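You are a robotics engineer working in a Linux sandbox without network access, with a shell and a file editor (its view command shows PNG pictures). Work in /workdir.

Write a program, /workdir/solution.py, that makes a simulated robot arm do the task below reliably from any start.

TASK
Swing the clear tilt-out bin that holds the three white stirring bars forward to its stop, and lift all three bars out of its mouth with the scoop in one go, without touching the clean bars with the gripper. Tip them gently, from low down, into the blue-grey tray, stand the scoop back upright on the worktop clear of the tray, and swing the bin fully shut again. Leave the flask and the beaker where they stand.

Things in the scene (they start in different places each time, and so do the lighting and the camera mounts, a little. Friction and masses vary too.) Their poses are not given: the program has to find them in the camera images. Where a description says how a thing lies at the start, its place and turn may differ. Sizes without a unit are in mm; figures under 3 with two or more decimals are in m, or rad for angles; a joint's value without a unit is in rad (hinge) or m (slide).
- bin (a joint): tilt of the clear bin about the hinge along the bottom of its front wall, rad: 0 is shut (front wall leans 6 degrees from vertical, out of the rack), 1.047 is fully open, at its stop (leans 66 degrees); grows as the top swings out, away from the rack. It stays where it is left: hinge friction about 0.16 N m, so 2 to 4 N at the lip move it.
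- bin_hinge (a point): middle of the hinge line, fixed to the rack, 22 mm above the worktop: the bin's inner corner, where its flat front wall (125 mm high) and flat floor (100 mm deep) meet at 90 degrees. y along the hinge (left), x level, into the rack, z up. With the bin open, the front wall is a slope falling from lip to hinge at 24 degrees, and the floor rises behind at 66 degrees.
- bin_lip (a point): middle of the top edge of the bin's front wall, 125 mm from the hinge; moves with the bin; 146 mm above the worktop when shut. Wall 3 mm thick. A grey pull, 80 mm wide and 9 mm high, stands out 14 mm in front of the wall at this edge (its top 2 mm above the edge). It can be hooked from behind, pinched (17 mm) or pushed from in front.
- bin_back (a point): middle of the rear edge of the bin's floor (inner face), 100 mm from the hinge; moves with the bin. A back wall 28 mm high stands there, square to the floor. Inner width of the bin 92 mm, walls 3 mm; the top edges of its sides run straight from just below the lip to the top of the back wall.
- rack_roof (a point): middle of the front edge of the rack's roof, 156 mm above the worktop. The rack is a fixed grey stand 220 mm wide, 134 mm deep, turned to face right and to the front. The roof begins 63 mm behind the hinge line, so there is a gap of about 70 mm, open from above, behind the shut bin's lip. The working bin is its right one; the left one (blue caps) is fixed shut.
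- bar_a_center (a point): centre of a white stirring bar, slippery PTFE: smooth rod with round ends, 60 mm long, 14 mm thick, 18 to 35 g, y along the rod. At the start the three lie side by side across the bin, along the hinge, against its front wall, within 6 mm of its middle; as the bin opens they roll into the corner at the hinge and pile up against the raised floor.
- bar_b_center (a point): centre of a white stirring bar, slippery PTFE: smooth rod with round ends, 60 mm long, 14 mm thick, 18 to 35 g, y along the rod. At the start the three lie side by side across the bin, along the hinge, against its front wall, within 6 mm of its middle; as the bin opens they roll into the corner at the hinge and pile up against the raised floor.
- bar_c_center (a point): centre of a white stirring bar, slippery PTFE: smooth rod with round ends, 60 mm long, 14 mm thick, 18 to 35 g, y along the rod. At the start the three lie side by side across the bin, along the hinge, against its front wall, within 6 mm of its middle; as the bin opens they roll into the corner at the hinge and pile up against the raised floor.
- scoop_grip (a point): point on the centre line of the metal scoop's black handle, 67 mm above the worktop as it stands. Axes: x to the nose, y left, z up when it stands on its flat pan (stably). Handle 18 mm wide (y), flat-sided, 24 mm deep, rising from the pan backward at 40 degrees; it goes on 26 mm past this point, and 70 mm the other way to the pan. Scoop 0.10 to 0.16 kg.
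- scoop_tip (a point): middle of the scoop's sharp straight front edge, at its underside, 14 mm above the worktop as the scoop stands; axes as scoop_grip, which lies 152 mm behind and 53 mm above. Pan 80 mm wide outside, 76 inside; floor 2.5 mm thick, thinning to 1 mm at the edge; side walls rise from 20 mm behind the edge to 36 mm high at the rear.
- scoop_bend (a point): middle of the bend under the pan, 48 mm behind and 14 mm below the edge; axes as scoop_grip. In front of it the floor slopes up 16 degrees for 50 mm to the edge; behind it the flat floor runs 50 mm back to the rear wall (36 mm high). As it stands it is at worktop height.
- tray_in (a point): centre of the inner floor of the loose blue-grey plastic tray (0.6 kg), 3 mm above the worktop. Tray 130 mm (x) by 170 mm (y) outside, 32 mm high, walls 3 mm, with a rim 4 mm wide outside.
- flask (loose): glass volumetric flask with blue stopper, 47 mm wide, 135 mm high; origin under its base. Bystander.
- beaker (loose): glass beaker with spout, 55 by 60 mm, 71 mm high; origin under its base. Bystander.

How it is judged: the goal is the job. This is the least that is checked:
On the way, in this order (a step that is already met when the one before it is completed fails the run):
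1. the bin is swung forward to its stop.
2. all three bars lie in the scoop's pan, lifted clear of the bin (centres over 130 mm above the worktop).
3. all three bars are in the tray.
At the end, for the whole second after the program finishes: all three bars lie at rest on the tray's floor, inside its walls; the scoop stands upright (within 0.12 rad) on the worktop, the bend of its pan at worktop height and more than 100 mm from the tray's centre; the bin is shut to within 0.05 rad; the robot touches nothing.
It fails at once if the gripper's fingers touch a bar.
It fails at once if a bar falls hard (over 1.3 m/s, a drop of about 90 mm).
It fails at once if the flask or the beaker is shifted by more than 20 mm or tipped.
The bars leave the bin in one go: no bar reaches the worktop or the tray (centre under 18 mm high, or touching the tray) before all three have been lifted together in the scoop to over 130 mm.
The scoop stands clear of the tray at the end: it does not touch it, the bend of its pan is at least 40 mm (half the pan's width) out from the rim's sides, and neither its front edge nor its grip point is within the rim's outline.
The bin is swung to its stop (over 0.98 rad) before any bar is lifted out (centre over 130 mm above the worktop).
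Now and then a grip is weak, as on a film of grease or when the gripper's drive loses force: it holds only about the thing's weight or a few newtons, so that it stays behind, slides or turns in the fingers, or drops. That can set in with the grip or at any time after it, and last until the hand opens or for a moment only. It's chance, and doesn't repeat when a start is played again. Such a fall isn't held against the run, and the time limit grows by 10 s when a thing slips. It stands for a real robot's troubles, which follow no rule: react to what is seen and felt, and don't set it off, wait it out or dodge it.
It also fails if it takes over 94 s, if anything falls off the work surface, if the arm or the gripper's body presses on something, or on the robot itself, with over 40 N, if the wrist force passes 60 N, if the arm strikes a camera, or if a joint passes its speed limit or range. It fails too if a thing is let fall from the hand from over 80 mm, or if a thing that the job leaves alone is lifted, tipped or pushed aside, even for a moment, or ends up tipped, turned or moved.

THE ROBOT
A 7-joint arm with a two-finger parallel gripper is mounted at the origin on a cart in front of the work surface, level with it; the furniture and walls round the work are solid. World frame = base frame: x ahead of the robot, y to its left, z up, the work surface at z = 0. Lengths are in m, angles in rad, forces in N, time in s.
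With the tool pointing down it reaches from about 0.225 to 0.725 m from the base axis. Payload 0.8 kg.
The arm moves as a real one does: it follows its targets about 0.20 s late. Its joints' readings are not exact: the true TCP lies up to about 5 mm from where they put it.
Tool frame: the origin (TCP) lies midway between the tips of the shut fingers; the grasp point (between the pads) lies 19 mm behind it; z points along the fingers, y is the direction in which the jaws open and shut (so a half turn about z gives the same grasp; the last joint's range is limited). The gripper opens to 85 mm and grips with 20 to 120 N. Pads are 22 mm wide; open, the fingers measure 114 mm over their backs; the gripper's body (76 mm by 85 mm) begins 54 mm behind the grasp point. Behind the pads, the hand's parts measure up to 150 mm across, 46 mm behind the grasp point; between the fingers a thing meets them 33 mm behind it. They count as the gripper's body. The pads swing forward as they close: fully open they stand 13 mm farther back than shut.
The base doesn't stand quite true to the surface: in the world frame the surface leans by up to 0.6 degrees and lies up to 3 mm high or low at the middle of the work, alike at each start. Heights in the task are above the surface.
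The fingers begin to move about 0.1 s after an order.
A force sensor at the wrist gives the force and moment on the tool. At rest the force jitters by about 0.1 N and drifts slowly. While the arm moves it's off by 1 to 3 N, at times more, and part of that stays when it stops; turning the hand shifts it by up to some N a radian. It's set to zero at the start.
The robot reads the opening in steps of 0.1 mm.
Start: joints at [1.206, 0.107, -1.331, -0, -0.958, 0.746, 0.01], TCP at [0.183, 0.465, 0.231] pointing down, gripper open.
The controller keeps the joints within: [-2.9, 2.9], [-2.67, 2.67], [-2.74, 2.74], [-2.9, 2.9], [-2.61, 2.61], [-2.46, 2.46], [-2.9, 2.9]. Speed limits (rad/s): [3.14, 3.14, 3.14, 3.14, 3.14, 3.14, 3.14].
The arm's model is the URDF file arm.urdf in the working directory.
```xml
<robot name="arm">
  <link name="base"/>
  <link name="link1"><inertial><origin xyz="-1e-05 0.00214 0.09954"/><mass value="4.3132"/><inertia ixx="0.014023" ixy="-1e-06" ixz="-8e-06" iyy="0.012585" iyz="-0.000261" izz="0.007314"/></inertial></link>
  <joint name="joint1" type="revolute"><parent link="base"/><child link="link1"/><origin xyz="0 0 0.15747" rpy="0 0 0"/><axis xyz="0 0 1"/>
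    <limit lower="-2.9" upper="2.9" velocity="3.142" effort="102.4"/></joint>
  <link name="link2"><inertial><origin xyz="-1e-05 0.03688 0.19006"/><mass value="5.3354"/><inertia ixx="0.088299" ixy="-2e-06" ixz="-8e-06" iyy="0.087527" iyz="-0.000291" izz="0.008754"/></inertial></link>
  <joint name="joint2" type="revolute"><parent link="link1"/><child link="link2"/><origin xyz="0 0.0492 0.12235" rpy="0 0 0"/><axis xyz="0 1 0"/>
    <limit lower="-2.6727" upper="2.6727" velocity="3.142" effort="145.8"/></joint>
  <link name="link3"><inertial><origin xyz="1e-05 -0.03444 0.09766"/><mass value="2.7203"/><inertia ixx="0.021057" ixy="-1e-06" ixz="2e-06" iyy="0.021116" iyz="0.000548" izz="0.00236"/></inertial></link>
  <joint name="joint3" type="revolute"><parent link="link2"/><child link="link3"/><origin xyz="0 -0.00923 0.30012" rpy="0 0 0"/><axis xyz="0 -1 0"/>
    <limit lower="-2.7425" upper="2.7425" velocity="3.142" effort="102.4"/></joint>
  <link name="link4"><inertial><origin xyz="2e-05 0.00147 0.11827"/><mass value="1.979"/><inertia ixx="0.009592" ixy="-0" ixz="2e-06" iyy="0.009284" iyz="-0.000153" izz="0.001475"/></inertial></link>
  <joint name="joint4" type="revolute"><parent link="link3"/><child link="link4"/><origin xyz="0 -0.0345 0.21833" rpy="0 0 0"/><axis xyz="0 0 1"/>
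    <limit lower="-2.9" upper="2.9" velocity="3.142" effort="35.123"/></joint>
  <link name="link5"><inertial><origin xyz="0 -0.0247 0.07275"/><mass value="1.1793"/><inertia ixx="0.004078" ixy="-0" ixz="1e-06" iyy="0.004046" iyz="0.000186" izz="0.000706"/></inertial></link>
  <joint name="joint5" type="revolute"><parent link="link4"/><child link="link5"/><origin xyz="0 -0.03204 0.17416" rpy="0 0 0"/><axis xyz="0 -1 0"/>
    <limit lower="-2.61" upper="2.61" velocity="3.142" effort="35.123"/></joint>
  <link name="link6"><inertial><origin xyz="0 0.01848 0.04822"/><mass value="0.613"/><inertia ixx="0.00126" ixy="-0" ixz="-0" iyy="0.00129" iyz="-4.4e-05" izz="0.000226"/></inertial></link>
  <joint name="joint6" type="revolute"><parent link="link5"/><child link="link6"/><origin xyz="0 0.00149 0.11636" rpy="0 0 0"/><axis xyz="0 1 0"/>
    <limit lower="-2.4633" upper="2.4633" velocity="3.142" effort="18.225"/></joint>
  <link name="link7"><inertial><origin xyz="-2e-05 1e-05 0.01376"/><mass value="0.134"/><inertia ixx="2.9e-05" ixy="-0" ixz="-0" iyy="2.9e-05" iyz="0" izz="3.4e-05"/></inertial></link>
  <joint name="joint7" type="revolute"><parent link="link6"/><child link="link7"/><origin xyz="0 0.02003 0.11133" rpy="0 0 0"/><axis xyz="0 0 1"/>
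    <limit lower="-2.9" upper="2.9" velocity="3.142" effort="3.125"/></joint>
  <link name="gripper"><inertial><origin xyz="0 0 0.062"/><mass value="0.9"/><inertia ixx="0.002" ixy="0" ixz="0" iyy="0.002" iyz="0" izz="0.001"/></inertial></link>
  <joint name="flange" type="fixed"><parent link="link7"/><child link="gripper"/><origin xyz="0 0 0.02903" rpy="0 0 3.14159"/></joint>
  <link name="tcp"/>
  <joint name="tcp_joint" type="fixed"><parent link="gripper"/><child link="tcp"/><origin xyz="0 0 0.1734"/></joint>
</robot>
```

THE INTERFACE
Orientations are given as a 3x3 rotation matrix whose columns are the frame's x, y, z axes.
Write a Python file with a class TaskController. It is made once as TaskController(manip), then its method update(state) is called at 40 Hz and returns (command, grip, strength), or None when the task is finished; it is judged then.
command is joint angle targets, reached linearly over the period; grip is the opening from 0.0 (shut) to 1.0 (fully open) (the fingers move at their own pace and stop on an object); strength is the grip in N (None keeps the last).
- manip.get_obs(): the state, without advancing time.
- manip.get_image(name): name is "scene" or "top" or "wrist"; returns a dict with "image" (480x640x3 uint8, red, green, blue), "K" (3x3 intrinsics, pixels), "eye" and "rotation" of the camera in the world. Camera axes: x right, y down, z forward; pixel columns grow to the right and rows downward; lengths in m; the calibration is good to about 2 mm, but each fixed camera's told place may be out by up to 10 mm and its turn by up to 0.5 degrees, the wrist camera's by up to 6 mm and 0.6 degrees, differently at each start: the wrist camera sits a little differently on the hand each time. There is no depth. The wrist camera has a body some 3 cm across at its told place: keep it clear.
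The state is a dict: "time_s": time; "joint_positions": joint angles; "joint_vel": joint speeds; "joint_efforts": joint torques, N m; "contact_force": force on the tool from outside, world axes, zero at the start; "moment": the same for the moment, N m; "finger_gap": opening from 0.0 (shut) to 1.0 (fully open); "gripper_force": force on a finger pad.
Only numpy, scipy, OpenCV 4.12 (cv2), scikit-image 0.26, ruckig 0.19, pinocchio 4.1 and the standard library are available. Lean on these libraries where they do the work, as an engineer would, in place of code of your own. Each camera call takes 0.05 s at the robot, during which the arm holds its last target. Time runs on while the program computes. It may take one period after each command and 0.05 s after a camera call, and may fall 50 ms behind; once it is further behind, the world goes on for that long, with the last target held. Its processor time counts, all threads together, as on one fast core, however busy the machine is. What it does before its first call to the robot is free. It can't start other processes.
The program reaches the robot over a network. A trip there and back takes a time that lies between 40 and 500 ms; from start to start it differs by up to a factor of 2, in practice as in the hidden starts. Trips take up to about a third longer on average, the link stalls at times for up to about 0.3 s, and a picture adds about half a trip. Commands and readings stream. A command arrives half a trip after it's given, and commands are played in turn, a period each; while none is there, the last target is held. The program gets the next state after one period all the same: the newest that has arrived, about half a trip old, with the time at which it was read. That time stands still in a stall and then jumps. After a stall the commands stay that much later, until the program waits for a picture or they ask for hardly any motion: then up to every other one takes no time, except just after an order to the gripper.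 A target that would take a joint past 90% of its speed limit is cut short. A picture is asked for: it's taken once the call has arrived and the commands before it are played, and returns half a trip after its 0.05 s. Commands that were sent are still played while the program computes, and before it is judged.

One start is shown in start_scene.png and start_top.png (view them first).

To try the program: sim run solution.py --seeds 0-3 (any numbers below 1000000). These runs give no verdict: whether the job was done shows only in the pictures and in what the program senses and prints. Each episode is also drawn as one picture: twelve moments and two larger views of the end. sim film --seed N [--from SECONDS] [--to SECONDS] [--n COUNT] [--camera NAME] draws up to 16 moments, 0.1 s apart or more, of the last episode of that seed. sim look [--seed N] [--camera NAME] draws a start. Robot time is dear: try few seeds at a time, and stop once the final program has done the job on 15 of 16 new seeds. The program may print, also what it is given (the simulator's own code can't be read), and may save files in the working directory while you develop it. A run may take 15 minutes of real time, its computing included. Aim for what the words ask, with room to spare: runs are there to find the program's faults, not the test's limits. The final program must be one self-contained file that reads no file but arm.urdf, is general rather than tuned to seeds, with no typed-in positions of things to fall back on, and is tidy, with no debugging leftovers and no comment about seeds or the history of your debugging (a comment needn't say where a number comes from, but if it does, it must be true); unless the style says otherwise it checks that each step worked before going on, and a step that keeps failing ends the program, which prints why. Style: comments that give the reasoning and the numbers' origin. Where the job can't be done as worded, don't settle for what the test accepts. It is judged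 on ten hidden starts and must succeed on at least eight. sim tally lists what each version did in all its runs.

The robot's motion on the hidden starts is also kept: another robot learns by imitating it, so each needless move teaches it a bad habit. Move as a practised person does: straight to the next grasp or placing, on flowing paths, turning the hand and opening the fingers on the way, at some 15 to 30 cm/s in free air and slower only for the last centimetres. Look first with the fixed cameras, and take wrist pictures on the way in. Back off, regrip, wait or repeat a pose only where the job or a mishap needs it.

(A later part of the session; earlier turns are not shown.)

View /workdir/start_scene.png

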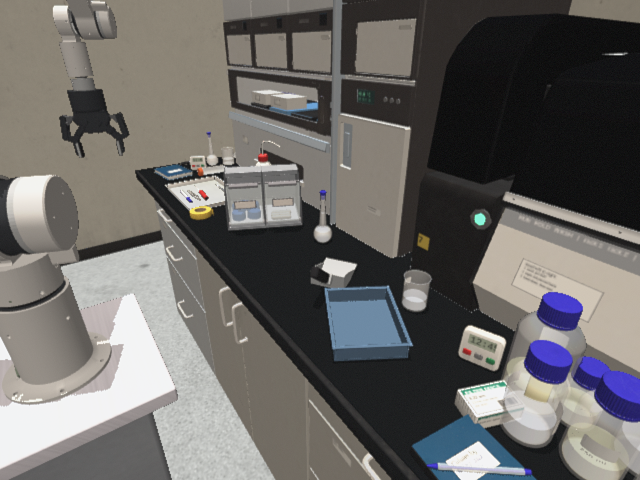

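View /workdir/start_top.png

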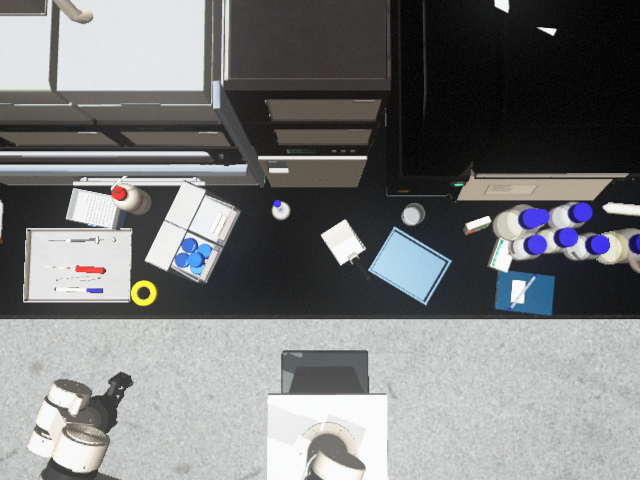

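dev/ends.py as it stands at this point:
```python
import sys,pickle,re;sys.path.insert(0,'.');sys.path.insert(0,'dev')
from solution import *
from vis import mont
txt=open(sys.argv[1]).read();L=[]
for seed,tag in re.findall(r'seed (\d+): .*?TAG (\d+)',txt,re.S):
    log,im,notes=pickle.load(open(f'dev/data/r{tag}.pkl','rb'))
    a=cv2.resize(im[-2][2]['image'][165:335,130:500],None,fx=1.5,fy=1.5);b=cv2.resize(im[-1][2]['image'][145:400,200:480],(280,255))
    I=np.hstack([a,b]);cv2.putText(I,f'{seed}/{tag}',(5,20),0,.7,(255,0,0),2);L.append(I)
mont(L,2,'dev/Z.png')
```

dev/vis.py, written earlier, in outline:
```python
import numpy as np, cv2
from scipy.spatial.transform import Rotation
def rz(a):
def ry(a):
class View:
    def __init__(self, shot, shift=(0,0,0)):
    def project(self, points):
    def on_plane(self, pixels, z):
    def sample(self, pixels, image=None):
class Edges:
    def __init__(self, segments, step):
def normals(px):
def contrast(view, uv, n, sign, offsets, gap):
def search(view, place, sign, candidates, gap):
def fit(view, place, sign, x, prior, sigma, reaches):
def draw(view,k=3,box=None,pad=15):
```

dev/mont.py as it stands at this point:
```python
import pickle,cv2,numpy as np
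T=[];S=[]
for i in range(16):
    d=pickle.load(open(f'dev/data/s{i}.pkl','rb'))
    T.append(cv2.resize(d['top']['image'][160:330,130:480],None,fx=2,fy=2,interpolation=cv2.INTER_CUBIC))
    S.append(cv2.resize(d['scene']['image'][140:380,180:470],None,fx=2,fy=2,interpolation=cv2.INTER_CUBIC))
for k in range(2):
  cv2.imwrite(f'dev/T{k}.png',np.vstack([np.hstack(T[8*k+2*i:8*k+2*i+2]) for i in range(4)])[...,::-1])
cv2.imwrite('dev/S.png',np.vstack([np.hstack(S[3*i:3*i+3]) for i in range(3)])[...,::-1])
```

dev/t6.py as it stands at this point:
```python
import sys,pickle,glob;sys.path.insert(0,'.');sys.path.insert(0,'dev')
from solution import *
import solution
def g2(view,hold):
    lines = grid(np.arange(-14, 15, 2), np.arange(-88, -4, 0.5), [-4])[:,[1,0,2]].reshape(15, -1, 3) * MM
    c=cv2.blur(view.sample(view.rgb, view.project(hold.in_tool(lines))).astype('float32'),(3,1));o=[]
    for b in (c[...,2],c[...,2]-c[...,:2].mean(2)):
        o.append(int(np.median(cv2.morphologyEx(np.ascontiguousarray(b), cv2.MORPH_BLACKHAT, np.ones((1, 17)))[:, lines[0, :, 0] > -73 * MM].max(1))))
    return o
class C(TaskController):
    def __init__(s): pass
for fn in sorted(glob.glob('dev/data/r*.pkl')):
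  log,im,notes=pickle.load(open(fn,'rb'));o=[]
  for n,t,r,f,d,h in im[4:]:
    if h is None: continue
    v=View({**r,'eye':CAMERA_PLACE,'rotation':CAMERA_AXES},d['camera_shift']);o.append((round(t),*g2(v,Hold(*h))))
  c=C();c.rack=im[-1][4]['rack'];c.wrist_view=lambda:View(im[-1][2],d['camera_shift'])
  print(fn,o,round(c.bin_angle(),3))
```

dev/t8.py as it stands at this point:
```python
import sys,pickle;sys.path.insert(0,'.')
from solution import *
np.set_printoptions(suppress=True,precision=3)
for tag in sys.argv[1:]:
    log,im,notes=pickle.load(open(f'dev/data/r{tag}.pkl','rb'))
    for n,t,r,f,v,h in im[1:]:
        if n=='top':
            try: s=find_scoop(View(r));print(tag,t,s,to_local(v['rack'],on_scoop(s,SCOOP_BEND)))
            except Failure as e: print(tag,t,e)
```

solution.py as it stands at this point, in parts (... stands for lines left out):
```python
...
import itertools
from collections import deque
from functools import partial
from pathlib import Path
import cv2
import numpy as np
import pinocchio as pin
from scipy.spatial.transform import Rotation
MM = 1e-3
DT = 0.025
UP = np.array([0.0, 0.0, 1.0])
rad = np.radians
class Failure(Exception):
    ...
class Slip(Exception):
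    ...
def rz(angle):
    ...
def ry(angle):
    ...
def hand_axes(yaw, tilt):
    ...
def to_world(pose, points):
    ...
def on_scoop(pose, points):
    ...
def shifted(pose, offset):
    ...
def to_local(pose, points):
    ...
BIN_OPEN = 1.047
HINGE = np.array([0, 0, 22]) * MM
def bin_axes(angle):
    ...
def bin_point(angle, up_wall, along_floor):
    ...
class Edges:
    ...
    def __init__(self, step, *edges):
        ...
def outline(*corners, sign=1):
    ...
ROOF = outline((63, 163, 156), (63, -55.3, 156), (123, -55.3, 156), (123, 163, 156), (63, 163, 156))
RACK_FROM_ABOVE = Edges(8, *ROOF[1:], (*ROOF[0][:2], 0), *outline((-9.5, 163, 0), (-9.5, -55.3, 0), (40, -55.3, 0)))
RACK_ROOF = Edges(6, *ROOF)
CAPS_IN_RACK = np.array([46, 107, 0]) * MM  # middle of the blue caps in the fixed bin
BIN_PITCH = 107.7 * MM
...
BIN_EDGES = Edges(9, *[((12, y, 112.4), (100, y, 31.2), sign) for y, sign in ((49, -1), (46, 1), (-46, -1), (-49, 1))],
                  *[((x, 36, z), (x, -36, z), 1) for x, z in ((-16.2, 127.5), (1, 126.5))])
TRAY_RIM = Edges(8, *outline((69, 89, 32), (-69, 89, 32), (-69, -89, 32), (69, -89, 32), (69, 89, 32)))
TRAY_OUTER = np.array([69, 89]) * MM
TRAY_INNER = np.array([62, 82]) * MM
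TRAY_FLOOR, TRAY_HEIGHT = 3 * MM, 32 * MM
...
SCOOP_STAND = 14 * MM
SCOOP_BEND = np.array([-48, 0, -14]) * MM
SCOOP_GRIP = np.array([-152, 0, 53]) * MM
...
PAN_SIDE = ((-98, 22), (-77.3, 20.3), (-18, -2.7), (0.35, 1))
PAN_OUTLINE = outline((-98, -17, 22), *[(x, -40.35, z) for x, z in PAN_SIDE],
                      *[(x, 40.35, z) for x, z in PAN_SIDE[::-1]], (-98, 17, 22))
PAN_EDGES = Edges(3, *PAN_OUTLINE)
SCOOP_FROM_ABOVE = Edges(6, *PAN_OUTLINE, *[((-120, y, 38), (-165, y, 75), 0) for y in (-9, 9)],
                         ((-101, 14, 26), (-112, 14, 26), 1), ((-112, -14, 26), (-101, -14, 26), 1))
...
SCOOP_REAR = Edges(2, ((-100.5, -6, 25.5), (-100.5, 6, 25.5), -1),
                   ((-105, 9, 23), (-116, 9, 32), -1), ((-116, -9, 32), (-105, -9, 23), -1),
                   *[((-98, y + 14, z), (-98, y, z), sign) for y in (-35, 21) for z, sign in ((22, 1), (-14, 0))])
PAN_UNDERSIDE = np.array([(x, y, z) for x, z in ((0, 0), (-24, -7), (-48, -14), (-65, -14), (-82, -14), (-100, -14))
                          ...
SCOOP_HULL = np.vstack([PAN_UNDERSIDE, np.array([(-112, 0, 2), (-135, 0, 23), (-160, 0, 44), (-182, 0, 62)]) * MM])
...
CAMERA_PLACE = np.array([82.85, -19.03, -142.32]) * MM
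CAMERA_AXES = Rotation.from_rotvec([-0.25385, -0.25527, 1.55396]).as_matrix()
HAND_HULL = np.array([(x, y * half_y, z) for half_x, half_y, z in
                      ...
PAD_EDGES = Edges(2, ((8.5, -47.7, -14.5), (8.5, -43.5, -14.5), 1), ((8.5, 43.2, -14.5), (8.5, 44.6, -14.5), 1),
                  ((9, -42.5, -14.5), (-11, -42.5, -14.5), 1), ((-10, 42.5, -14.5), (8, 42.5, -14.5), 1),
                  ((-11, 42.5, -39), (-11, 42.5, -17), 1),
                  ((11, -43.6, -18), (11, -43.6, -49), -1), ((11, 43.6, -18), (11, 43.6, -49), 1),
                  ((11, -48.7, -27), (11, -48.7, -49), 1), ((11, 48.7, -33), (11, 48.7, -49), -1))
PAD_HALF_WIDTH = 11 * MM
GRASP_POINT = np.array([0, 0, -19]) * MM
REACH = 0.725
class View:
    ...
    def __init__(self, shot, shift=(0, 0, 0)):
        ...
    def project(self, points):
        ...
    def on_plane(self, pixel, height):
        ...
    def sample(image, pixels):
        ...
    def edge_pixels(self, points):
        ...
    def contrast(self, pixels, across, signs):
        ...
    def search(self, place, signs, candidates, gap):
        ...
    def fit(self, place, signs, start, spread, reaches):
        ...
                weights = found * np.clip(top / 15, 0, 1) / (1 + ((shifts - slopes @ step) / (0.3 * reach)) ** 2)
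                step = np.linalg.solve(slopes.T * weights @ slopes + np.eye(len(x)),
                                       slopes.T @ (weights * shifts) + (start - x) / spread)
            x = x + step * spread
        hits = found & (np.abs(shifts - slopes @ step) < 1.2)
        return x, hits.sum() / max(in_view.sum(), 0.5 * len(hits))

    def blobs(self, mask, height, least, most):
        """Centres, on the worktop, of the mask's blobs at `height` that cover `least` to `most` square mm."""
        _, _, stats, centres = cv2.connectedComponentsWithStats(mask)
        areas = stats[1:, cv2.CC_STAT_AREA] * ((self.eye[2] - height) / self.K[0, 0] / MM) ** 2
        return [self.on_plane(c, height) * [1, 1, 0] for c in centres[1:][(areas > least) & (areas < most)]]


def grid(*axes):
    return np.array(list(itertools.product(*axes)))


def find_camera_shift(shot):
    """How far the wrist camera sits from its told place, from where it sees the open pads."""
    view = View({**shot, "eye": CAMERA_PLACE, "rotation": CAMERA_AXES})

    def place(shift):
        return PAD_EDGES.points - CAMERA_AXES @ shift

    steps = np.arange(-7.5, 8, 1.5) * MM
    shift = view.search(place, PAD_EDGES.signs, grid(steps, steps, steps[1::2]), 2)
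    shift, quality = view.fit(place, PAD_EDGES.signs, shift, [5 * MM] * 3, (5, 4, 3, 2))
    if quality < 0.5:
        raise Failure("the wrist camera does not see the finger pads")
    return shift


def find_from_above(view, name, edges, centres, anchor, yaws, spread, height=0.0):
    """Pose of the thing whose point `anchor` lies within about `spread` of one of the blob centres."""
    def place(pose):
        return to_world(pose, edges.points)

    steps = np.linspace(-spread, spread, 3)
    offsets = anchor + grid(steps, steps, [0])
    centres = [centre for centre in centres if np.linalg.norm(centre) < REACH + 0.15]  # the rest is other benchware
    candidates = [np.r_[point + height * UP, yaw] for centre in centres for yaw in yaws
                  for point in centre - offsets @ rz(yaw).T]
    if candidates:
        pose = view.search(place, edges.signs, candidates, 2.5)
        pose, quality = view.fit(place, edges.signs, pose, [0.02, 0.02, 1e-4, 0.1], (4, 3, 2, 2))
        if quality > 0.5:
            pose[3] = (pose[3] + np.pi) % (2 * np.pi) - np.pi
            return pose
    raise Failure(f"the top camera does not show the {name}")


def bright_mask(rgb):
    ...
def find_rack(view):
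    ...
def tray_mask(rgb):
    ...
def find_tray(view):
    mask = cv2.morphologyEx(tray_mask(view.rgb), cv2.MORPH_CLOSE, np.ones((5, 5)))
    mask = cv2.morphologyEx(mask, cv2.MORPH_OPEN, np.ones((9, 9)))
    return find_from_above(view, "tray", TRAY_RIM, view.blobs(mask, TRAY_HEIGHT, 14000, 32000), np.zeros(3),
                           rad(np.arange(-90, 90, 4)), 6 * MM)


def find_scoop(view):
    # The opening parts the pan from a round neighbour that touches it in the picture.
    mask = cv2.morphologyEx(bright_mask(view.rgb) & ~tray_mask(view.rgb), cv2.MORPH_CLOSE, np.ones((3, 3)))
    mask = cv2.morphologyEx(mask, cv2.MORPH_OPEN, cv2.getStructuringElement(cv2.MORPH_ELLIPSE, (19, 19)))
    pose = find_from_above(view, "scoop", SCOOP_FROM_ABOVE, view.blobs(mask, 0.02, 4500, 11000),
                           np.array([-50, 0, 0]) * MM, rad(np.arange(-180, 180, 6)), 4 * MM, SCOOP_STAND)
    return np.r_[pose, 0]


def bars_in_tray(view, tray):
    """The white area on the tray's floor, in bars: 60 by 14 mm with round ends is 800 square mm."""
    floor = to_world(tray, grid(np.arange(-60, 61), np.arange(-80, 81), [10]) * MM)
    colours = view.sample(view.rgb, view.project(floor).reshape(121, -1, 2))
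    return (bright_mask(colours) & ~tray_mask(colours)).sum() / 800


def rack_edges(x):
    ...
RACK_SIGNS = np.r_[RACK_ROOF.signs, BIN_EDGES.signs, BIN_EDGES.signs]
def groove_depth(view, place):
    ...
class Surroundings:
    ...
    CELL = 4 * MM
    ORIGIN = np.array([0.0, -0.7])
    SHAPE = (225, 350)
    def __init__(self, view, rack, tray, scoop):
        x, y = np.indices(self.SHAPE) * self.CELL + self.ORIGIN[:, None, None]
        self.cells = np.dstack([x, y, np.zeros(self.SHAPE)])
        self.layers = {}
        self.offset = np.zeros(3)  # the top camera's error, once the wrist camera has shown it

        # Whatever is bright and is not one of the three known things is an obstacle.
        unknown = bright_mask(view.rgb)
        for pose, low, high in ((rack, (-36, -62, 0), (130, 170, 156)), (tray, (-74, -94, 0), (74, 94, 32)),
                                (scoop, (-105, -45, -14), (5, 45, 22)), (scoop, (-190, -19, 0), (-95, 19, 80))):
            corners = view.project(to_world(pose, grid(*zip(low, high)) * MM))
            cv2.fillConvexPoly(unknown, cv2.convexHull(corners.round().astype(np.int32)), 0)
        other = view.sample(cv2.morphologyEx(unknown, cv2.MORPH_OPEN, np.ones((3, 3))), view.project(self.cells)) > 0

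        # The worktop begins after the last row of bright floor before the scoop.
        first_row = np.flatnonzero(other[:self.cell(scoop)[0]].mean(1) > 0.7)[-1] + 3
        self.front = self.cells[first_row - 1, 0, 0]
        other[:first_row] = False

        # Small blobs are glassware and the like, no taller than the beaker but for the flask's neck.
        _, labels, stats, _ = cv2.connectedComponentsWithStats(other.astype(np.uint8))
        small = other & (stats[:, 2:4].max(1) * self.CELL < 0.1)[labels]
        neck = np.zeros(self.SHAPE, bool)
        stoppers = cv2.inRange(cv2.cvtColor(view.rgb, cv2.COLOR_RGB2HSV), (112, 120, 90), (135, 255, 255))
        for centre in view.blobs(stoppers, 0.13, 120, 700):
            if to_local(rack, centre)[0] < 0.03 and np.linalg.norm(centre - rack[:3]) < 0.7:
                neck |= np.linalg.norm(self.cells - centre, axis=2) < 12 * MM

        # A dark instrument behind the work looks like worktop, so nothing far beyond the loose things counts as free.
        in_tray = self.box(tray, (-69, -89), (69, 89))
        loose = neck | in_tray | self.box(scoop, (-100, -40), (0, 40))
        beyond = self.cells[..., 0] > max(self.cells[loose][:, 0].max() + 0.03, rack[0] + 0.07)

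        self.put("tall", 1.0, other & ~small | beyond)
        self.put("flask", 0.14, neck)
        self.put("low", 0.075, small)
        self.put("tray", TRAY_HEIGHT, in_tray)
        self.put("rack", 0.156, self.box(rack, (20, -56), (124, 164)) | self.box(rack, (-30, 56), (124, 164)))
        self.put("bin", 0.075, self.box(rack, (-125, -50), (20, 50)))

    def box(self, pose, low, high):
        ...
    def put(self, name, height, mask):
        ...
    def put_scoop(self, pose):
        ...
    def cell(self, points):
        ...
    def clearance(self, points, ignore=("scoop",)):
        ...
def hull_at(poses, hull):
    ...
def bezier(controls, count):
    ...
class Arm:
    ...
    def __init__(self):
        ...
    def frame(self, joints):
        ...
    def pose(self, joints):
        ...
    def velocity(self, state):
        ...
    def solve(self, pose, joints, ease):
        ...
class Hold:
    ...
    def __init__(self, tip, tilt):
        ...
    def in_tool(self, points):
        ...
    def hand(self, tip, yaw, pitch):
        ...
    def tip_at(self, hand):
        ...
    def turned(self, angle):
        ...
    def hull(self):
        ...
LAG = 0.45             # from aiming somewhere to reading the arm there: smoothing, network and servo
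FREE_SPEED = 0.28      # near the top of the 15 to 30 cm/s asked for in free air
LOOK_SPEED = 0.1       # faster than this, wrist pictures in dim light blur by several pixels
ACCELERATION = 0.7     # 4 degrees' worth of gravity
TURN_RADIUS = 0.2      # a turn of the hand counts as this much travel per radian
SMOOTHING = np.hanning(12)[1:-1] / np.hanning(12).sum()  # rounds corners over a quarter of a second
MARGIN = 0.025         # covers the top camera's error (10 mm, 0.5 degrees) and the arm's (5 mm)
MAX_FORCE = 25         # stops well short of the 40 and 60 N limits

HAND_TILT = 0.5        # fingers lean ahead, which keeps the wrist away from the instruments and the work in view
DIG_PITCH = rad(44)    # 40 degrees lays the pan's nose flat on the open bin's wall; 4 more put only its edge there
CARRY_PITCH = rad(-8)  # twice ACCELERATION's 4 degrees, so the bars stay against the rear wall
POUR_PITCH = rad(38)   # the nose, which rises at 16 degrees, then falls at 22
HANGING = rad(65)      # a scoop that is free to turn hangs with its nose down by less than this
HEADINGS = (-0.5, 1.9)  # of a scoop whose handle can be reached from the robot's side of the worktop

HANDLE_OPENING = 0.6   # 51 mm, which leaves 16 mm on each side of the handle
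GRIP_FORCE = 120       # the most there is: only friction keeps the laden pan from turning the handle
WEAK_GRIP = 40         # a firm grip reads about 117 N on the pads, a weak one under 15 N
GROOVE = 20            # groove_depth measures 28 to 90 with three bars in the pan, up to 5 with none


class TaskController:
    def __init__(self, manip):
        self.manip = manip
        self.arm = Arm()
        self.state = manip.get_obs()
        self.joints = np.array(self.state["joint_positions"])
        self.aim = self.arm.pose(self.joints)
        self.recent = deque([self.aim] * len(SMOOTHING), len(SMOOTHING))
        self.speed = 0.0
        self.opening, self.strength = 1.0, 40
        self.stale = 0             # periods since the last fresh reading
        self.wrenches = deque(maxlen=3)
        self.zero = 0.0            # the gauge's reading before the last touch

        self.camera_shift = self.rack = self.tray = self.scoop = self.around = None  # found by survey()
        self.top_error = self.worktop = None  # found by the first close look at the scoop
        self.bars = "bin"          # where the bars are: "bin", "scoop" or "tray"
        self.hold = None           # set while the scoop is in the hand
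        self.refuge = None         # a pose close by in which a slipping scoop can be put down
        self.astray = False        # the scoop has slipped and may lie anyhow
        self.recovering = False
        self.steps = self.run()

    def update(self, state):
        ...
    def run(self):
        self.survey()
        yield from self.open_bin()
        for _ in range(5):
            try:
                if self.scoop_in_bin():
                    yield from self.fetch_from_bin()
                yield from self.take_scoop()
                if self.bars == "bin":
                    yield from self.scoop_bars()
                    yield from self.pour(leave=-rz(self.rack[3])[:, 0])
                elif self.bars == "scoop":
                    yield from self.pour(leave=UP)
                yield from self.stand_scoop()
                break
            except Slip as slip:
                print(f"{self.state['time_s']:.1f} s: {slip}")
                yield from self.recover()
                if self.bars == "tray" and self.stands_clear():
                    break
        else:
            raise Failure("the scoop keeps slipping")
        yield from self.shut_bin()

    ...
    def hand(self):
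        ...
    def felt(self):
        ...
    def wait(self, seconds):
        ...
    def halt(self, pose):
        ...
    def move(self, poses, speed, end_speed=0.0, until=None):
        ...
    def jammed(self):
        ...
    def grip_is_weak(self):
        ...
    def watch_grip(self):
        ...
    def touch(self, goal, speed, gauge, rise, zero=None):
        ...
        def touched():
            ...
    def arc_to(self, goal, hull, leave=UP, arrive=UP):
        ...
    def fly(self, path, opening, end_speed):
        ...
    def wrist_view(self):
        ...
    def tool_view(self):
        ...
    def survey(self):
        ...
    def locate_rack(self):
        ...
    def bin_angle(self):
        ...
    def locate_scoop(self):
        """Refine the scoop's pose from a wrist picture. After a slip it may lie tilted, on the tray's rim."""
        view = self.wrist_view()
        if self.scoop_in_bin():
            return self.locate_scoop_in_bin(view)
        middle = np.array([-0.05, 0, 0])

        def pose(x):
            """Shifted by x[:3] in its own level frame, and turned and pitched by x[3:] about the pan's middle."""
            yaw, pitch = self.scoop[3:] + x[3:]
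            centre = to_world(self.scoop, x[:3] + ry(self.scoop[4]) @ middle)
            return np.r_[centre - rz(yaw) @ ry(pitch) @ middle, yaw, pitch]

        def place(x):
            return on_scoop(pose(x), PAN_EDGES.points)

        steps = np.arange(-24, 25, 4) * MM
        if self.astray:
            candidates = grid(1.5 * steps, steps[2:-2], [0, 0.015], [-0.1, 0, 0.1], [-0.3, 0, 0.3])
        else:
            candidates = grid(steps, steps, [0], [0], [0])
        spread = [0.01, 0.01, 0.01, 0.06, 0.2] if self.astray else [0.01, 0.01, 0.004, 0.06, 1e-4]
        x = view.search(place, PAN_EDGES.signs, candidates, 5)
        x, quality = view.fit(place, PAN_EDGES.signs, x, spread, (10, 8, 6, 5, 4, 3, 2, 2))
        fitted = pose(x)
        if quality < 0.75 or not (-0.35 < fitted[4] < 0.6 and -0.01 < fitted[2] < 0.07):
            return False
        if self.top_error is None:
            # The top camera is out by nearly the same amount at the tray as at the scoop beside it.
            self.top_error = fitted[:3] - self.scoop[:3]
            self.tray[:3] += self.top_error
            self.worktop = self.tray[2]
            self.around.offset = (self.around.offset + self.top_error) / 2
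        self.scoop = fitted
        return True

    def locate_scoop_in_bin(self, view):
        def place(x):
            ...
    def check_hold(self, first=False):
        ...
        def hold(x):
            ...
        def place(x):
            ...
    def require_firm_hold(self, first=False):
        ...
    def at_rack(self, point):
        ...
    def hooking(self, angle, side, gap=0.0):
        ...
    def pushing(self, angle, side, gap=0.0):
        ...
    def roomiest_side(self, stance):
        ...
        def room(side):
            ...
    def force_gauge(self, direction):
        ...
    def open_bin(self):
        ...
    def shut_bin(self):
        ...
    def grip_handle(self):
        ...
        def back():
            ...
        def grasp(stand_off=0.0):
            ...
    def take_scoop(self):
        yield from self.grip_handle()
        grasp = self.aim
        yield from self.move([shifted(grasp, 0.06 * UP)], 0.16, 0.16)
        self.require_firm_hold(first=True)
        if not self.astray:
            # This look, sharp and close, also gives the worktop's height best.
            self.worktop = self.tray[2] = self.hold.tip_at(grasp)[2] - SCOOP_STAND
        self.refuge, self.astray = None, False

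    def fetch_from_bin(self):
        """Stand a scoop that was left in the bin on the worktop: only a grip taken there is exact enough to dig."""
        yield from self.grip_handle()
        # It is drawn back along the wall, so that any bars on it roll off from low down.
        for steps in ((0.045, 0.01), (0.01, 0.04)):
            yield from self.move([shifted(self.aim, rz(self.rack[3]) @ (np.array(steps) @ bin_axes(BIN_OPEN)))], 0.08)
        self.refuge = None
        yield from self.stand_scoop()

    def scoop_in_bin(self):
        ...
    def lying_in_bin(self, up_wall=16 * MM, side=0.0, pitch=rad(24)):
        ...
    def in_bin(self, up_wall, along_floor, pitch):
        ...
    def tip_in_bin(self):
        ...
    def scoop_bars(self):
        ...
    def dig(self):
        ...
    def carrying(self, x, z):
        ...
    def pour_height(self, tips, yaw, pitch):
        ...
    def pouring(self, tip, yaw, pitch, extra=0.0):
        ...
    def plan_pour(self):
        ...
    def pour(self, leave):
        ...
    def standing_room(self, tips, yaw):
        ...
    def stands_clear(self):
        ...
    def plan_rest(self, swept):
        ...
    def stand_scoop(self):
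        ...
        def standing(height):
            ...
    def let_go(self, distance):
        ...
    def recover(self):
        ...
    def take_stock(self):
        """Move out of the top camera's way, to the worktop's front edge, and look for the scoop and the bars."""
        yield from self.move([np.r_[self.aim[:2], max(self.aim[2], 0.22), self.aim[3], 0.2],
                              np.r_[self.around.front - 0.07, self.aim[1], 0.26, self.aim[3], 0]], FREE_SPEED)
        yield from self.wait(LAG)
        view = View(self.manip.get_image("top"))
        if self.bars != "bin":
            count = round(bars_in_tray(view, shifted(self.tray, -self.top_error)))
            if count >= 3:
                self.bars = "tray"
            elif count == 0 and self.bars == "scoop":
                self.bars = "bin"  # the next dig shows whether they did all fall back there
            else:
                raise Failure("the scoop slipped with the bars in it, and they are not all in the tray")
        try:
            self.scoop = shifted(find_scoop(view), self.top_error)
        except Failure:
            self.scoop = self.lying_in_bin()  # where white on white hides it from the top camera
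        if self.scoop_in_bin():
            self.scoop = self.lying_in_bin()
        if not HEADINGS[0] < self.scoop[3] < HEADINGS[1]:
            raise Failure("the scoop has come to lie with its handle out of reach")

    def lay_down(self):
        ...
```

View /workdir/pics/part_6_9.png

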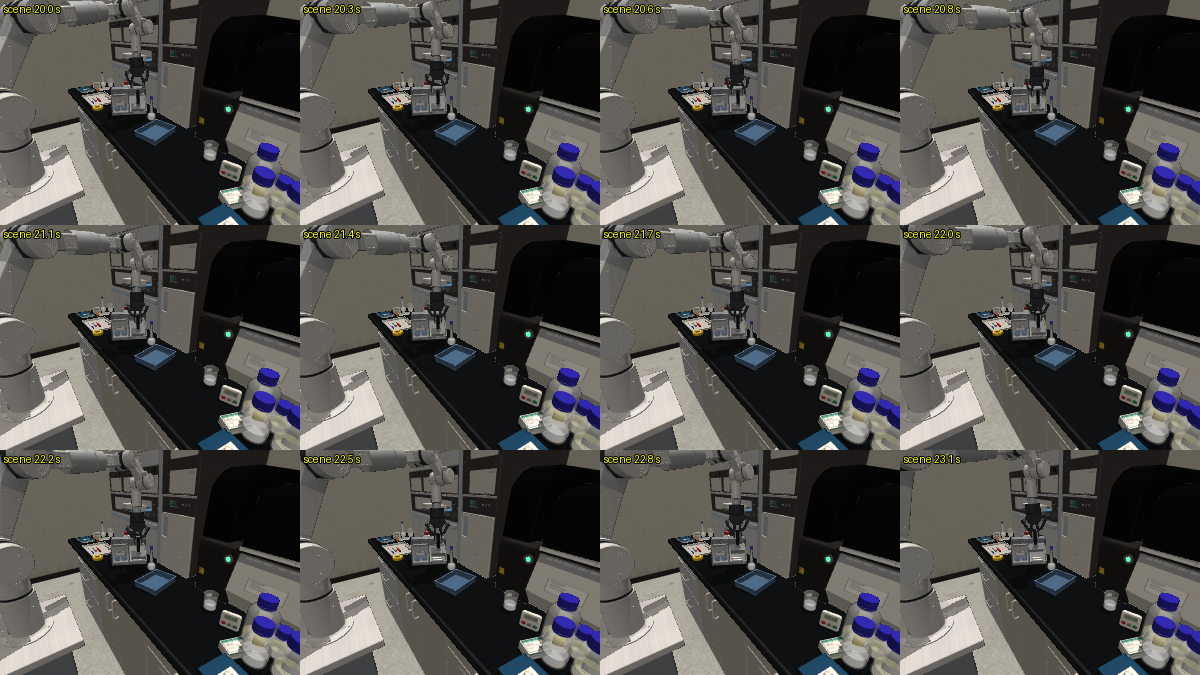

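```bash
cd /workdir && python3 - <<'E'
s=open('solution.py').read()
a=s.index("        # It is drawn back along the wall, so that");b=s.index("        self.refuge = None\n        yield from self.stand_scoop()")
s=s[:a]+'''        # Nose down along the wall, so that any bars on it roll off from low down, and out past the bin's sides.
        yield from self.move([self.in_bin(60 * MM, 22 * MM, DIG_PITCH)], 0.06, 0.06)
        yield from self.move([self.in_bin(105 * MM, 55 * MM, DIG_PITCH - 0.15)], 0.12, 0.12)
'''+s[b:]
open('solution.py','w').write(s)
E
echo '{"8975":["dig",4.3,99,0.215],"8938":["pour",0.1,99,0.212],"1035":["pour",2.2,99,0.212]}' > dev/emu.json
sim run dev/log.py --seeds 9,16,17 > dev/o1.txt; grep -v "drawn\|printed" dev/o1.txt | cut -c1-150; python3 dev/ends.py dev/o1.txt
```

View /workdir/dev/Z.png

```text
seed 9: ran (48.26 s, 0.31 s of it while the program computed)
  peaks (forces smoothed over 0.04 s; joint_speed as a share of its limit): {'wrist_N': 14.85, 'joint_speed': 0.58}
    2.60 locate_rack True
    5.00 take_scoop
    7.78 locate_scoop True [ 0.534 -0.198  0.023  0.996 -0.   ]
    11.39 dig
    15.70 EMU ['dig', 4.3, 99, 0.215]
    16.0 s: the fingers have lost their force
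    15.97 recover
    17.85 locate_scoop True [0.605 0.26  0.024 1.099 0.683]
    17.85 fetch_from_bin
    19.01 locate_scoop True [0.604 0.26  0.024 1.099 0.681]
    22.65 stand_scoop
    26.18 locate_scoop True [ 0.475  0.266  0.017  1.102 -0.004]
    26.18 stands_clear True
    26.18 take_scoop
    29.52 dig
       groove 74.0
    35.91 pour
       groove 2.0
    39.10 stand_scoop
    42.13 locate_scoop True [ 0.64  -0.141  0.021  0.315 -0.   ]
    42.13 stands_clear True
    42.13 shut_bin
    46.51 bin_angle -0.002
    TAG 8975 slow ticks [(0.0, 0.11), (17.9, 0.16), (19.0, 0.13), (26.2, 0.13), (39.1, 0.05), (42.1, 0.04)]
seed 16: ran (32.58 s, 0.52 s of it while the program computed)
  peaks (forces smoothed over 0.04 s; joint_speed as a share of its limit): {'wrist_N': 14.62, 'joint_speed': 0.59}
    2.56 locate_rack True
    4.97 take_scoop
    7.67 locate_scoop True [ 0.563 -0.235  0.021  0.705  0.   ]
    11.77 dig
       groove 52.0
    18.36 pour
    20.56 EMU ['pour', 2.2, 99, 0.212]
    21.0 s: the fingers have lost their force
    21.00 recover
    21.00 lay_down
    26.57 locate_scoop False [ 0.487 -0.084  0.019 -0.059  0.   ]
    26.57 take_stock
    28.07 stands_clear False
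    28.07 fetch_from_bin
    30.00 locate_scoop False [0.577 0.239 0.05  0.988 0.384]
    30.68 locate_scoop False [0.575 0.239 0.048 0.988 0.413]
    Stopped at 30.7 s: the wrist camera does not show the scoop lying right side up
    TAG 1035 slow ticks [(0.0, 0.11), (21.0, 0.27), (21.8, 0.05), (26.6, 0.14), (28.1, 0.06), (30.0, 0.13), (30.7, 0.13)]
seed 17: ran (34.28 s, 0.46 s of it while the program computed)
  peaks (forces smoothed over 0.04 s; joint_speed as a share of its limit): {'wrist_N': 14.07, 'joint_speed': 0.39}
    2.49 locate_rack True
    4.83 take_scoop
    6.68 locate_scoop True [ 0.583  0.003  0.02   0.723 -0.   ]
    8.4 s: the fingers have lost their force
    8.40 recover
    10.43 locate_scoop True [0.582 0.003 0.02  0.72  0.001]
    10.43 take_scoop
    14.38 dig
       groove 84.0
    20.97 pour
    21.07 EMU ['pour', 0.1, 99, 0.212]
    24.7 s: the fingers have lost their force
    24.66 recover
    24.66 lay_down
    30.86 locate_scoop False [0.468 0.013 0.02  0.99  0.   ]
    30.86 take_stock
    Stopped at 32.5 s: the scoop slipped with the bars in it, and they are not all in the tray
    TAG 8938 slow ticks [(0.0, 0.11), (10.4, 0.17), (24.7, 0.28), (30.9, 0.14)]
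3 run
```

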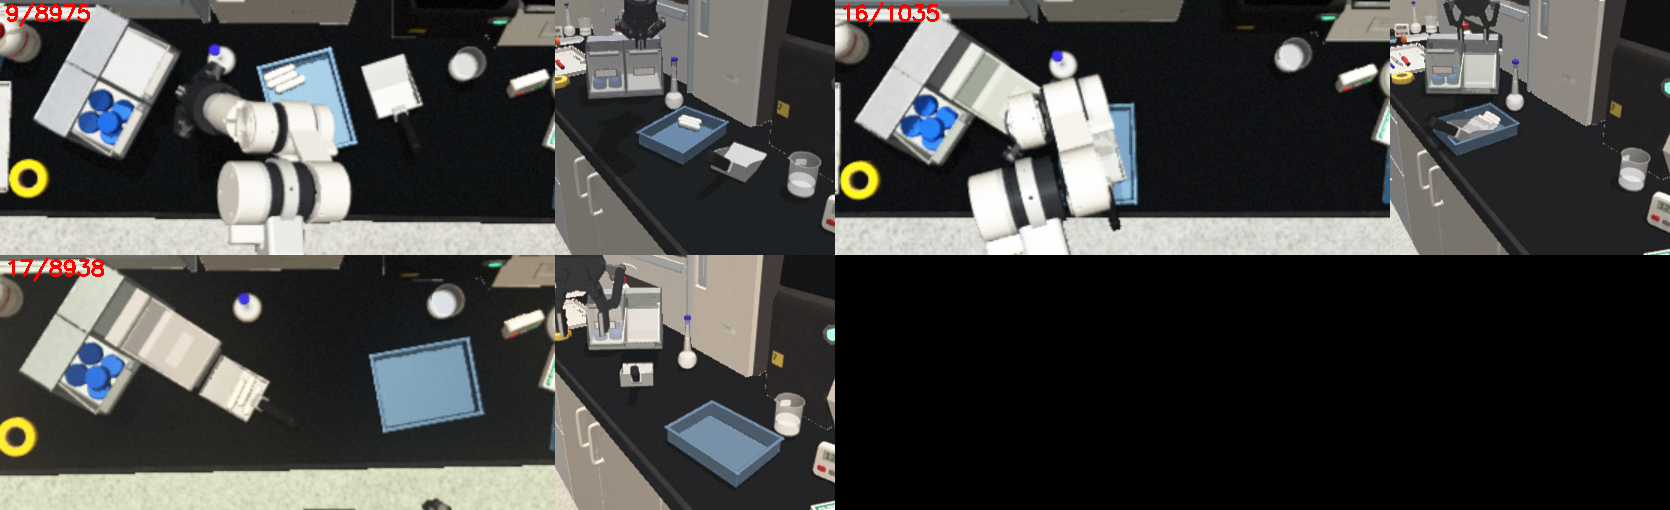

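```bash
cd /workdir && cat > dev/t9.py <<'E'
import sys,pickle;sys.path.insert(0,'.');sys.path.insert(0,'dev')
from solution import *
np.set_printoptions(suppress=True,precision=3)
log,im,notes=pickle.load(open(f'dev/data/r{sys.argv[1]}.pkl','rb'))
n,t,r,f,v,h=[i for i in im[1:] if i[0]=='top'][0];view=View(r)
mask = cv2.morphologyEx(bright_mask(view.rgb) & ~tray_mask(view.rgb), cv2.MORPH_CLOSE, np.ones((3, 3)))
m2 = cv2.morphologyEx(mask, cv2.MORPH_OPEN, cv2.getStructuringElement(cv2.MORPH_ELLIPSE, (19, 19)))
print(view.blobs(m2,.02,4500,11000),view.blobs(m2,.02,1500,30000),bars_in_tray(view,find_tray(View(im[0][2]))))
f=lambda I:cv2.resize(I[165:345,180:420],None,fx=3,fy=3)
cv2.imwrite('dev/Z.png',np.hstack([f(r['image'][...,::-1]),f(np.dstack([mask*120+m2*120]*3))]))
E
python3 dev/t9.py 1035
```

View /workdir/dev/Z.png

```text
[array([ 0.532, -0.788,  0.   ]), array([0.464, 0.06 , 0.   ])] [array([0.907, 0.004, 0.   ]), array([0.741, 0.019, 0.   ]), array([ 0.699, -0.571,  0.   ]), array([ 0.633, -0.295,  0.   ]), array([ 0.631, -0.705,  0.   ]), array([ 0.567, -0.57 ,  0.   ]), array([ 0.532, -0.788,  0.   ]), array([0.464, 0.06 , 0.   ]), array([ 0.416, -0.541,  0.   ])] 13.27
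```

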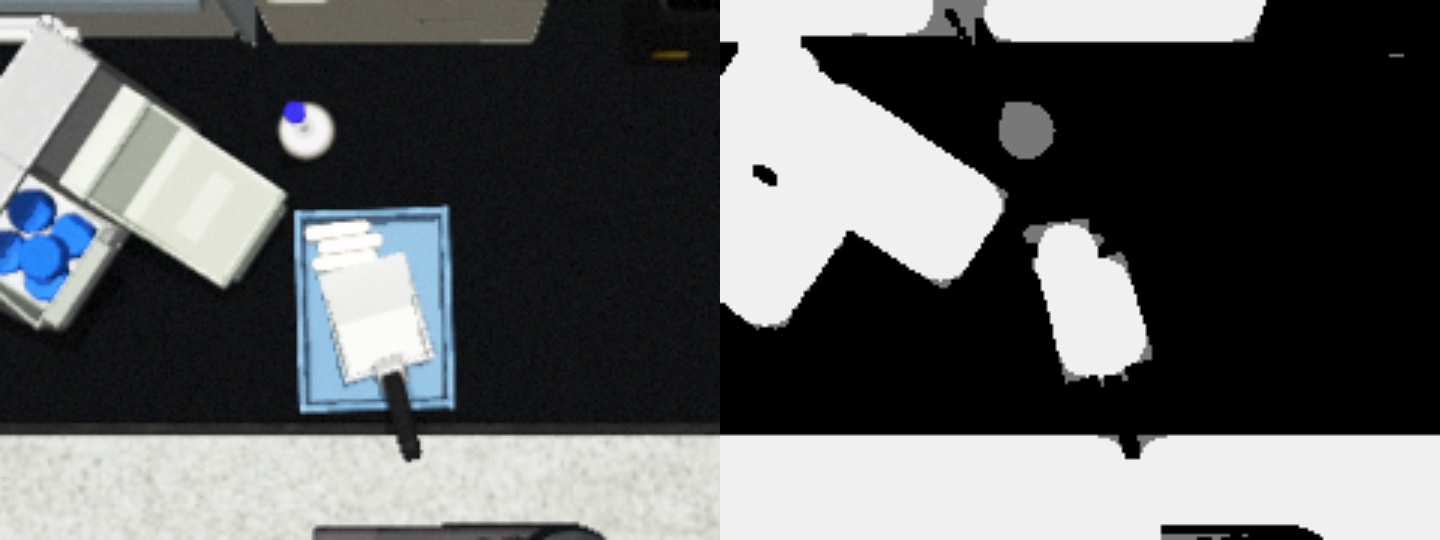

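```bash
cd /workdir && python3 - <<'E'
s=open('solution.py').read()
def rep(a,b):
    global s
    assert s.count(a)==1,(s.count(a),a)
    s=s.replace(a,b)
rep("    steps = np.linspace(-spread, spread, 3)\n","    steps = np.linspace(-spread, spread, 2 * round(spread / (5 * MM)) + 1)\n")
rep("def find_scoop(view):","def find_scoop(view, spread=4 * MM):")
rep("view.blobs(mask, 0.02, 4500, 11000),\n                           np.array([-50, 0, 0]) * MM, rad(np.arange(-180, 180, 6)), 4 * MM, SCOOP_STAND)",
    "view.blobs(mask, 0.02, 4500, 12000),\n                           np.array([-50, 0, 0]) * MM, rad(np.arange(-180, 180, 6)), spread, SCOOP_STAND)")
rep("            self.scoop = shifted(find_scoop(view), self.top_error)","            self.scoop = shifted(find_scoop(view, 20 * MM), self.top_error)  # bars beside it shift its blob")
rep('''            elif count == 0 and self.bars == "scoop":
                self.bars = "bin"  # the next dig shows whether they did all fall back there
''','''            elif count == 0:
                self.bars = "bin"  # unless the next grip shows them in the pan; a dig tells if they are all there
''')
rep('''        self.require_firm_hold(first=True)
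        if not self.astray:
            # This look, sharp and close, also gives the worktop's height best.
            self.worktop = self.tray[2] = self.hold.tip_at(grasp)[2] - SCOOP_STAND
''','''        view = self.require_firm_hold(first=True)
        if not self.astray:
            # This look, sharp and close, also gives the worktop's height best.
            self.worktop = self.tray[2] = self.hold.tip_at(grasp)[2] - SCOOP_STAND
        elif groove_depth(view, self.hold.in_tool) > GROOVE:
            self.bars = "scoop"
''')
open('solution.py','w').write(s)
E
cat > dev/t10.py <<'E'
import sys,pickle,glob;sys.path.insert(0,'.');sys.path.insert(0,'dev')
from solution import *
from vis import mont
L=[]
for f in sorted(glob.glob('dev/data/r*.pkl')):
    log,im,notes=pickle.load(open(f,'rb'))
    T=[t for t,a in notes if a[0] in('rest','stand_scoop')]
    if not T or any(a[0]=='lay_down' for t,a in notes): continue
    c=[i for i in im if i[0]=='wrist' and abs(i[1]-T[-1])<.05]
    if not c: continue
    n,t,r,fn,v,h=c[0];view=View(r,v['camera_shift']);I=r['image'].copy()
    P=view.project(to_world(v['tray'],np.array([(62,82,10),(-62,82,10),(-62,-82,10),(62,-82,10)])*MM))
    cv2.polylines(I,[P.astype(np.int32)],True,(255,0,0));cv2.putText(I,f[-8:-4],(5,30),0,1,(255,0,0),2);L.append(cv2.resize(I,(400,300)))
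mont(L[:16],4,'dev/Z.png')
E
python3 dev/t10.py; sed -i 's/find_scoop(View(r))/find_scoop(View(r),.02)/' dev/t8.py; python3 dev/t8.py 1035 8938
```

View /workdir/dev/Z.png

```text
1035 28.075 [ 0.405  0.039  0.014 -2.861  0.   ] [-0.25  -0.004  0.   ]
1035 30.6833 the top camera does not show the scoop
8938 32.55 the top camera does not show the scoop
8938 32.55 the top camera does not show the scoop
```

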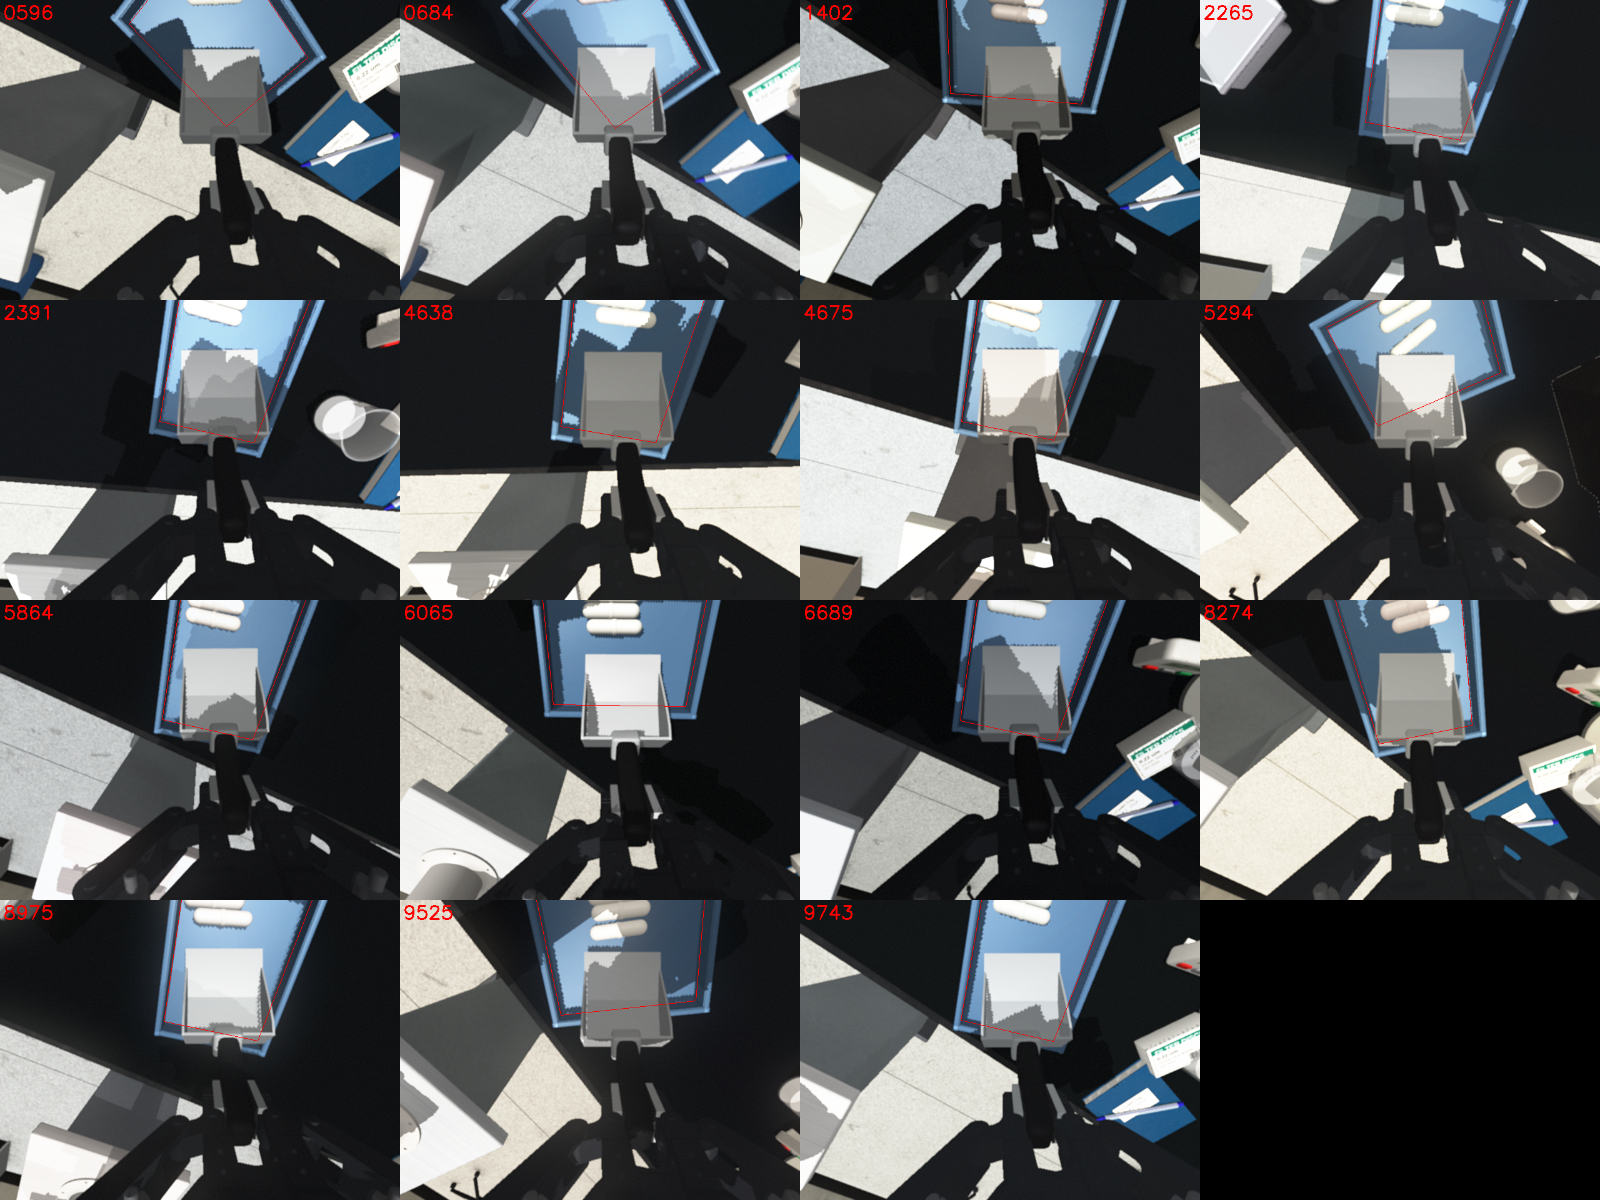

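```bash
cd /workdir && python3 - <<'E'
s=open('solution.py').read()
def rep(a,b):
    global s
    assert s.count(a)==1,(s.count(a),a)
    s=s.replace(a,b)
a=s.index("def find_scoop(");b=s.index("def bars_in_tray")
s=s[:a]+'''def find_pan(view, mask, yaws, spread):
    # The opening parts the pan from a round neighbour that touches it in the picture.
    mask = cv2.morphologyEx(mask & ~tray_mask(view.rgb), cv2.MORPH_CLOSE, np.ones((3, 3)))
    mask = cv2.morphologyEx(mask, cv2.MORPH_OPEN, cv2.getStructuringElement(cv2.MORPH_ELLIPSE, (19, 19)))
    pose = find_from_above(view, "scoop", SCOOP_FROM_ABOVE, view.blobs(mask, 0.02, 4500, 12000),
                           np.array([-50, 0, 0]) * MM, yaws, spread, SCOOP_STAND)
    return np.r_[pose, 0]


def find_scoop(view):
    return find_pan(view, bright_mask(view.rgb), rad(np.arange(-180, 180, 6)), 4 * MM)


def find_stray_scoop(view, rack):
    """The scoop after a slip: its blob may run into the open bin's or be shifted by bars beside it.

    Only headings are tried at which the handle can be reached from the robot's side of the worktop.
    """
    mask = bright_mask(view.rgb)
    view.blank(mask, rack, (-128, -52, 22), (60, 52, 75))
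    return find_pan(view, mask, rad(np.arange(-30, 110, 5)), 20 * MM)


'''+s[b:]
rep('''    def blobs(self, mask''','''    def blank(self, mask, pose, low, high):
        """Clear the part of the mask that shows the box from `low` to `high` (mm) of a thing at `pose`."""
        corners = self.project(to_world(pose, grid(*zip(low, high)) * MM))
        cv2.fillConvexPoly(mask, cv2.convexHull(corners.round().astype(np.int32)), 0)

    def blobs(self, mask''')
rep('''            corners = view.project(to_world(pose, grid(*zip(low, high)) * MM))
            cv2.fillConvexPoly(unknown, cv2.convexHull(corners.round().astype(np.int32)), 0)
''','''            view.blank(unknown, pose, low, high)
''')
rep("HEADINGS = (-0.5, 1.9)  # of a scoop whose handle can be reached from the robot's side of the worktop\n","")
rep("shifted(find_scoop(view, 20 * MM), self.top_error)  # bars beside it shift its blob","shifted(find_stray_scoop(view, shifted(self.rack, -self.around.offset)), self.top_error)")
rep('''        if self.scoop_in_bin():
            self.scoop = self.lying_in_bin()
        if not HEADINGS[0] < self.scoop[3] < HEADINGS[1]:
            raise Failure("the scoop has come to lie with its handle out of reach")
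''','')
open('solution.py','w').write(s)
E
sed -i 's/find_scoop(View(r),.02)/find_stray_scoop(View(r),find_rack(View(im[0][2])))/' dev/t8.py; python3 dev/t8.py 1035 8938 0684 8975 8239
```

```text
1035 28.075 [0.525 0.075 0.014 0.279 0.   ] [-0.227 -0.022  0.   ]
1035 30.6833 the top camera does not show the scoop
8938 32.55 [0.513 0.154 0.014 1.039 0.   ] [-0.174  0.014  0.   ]
8938 32.55 [0.513 0.154 0.014 1.039 0.   ] [-0.174  0.014  0.   ]
0684 44.7167 the top camera does not show the scoop
8975 46.5083 [ 0.651 -0.141  0.014  0.305  0.   ] [-0.369 -0.189 -0.001]
8239 9.1083 [ 0.609 -0.012  0.014  0.763  0.   ] [-0.24  -0.197  0.001]
```

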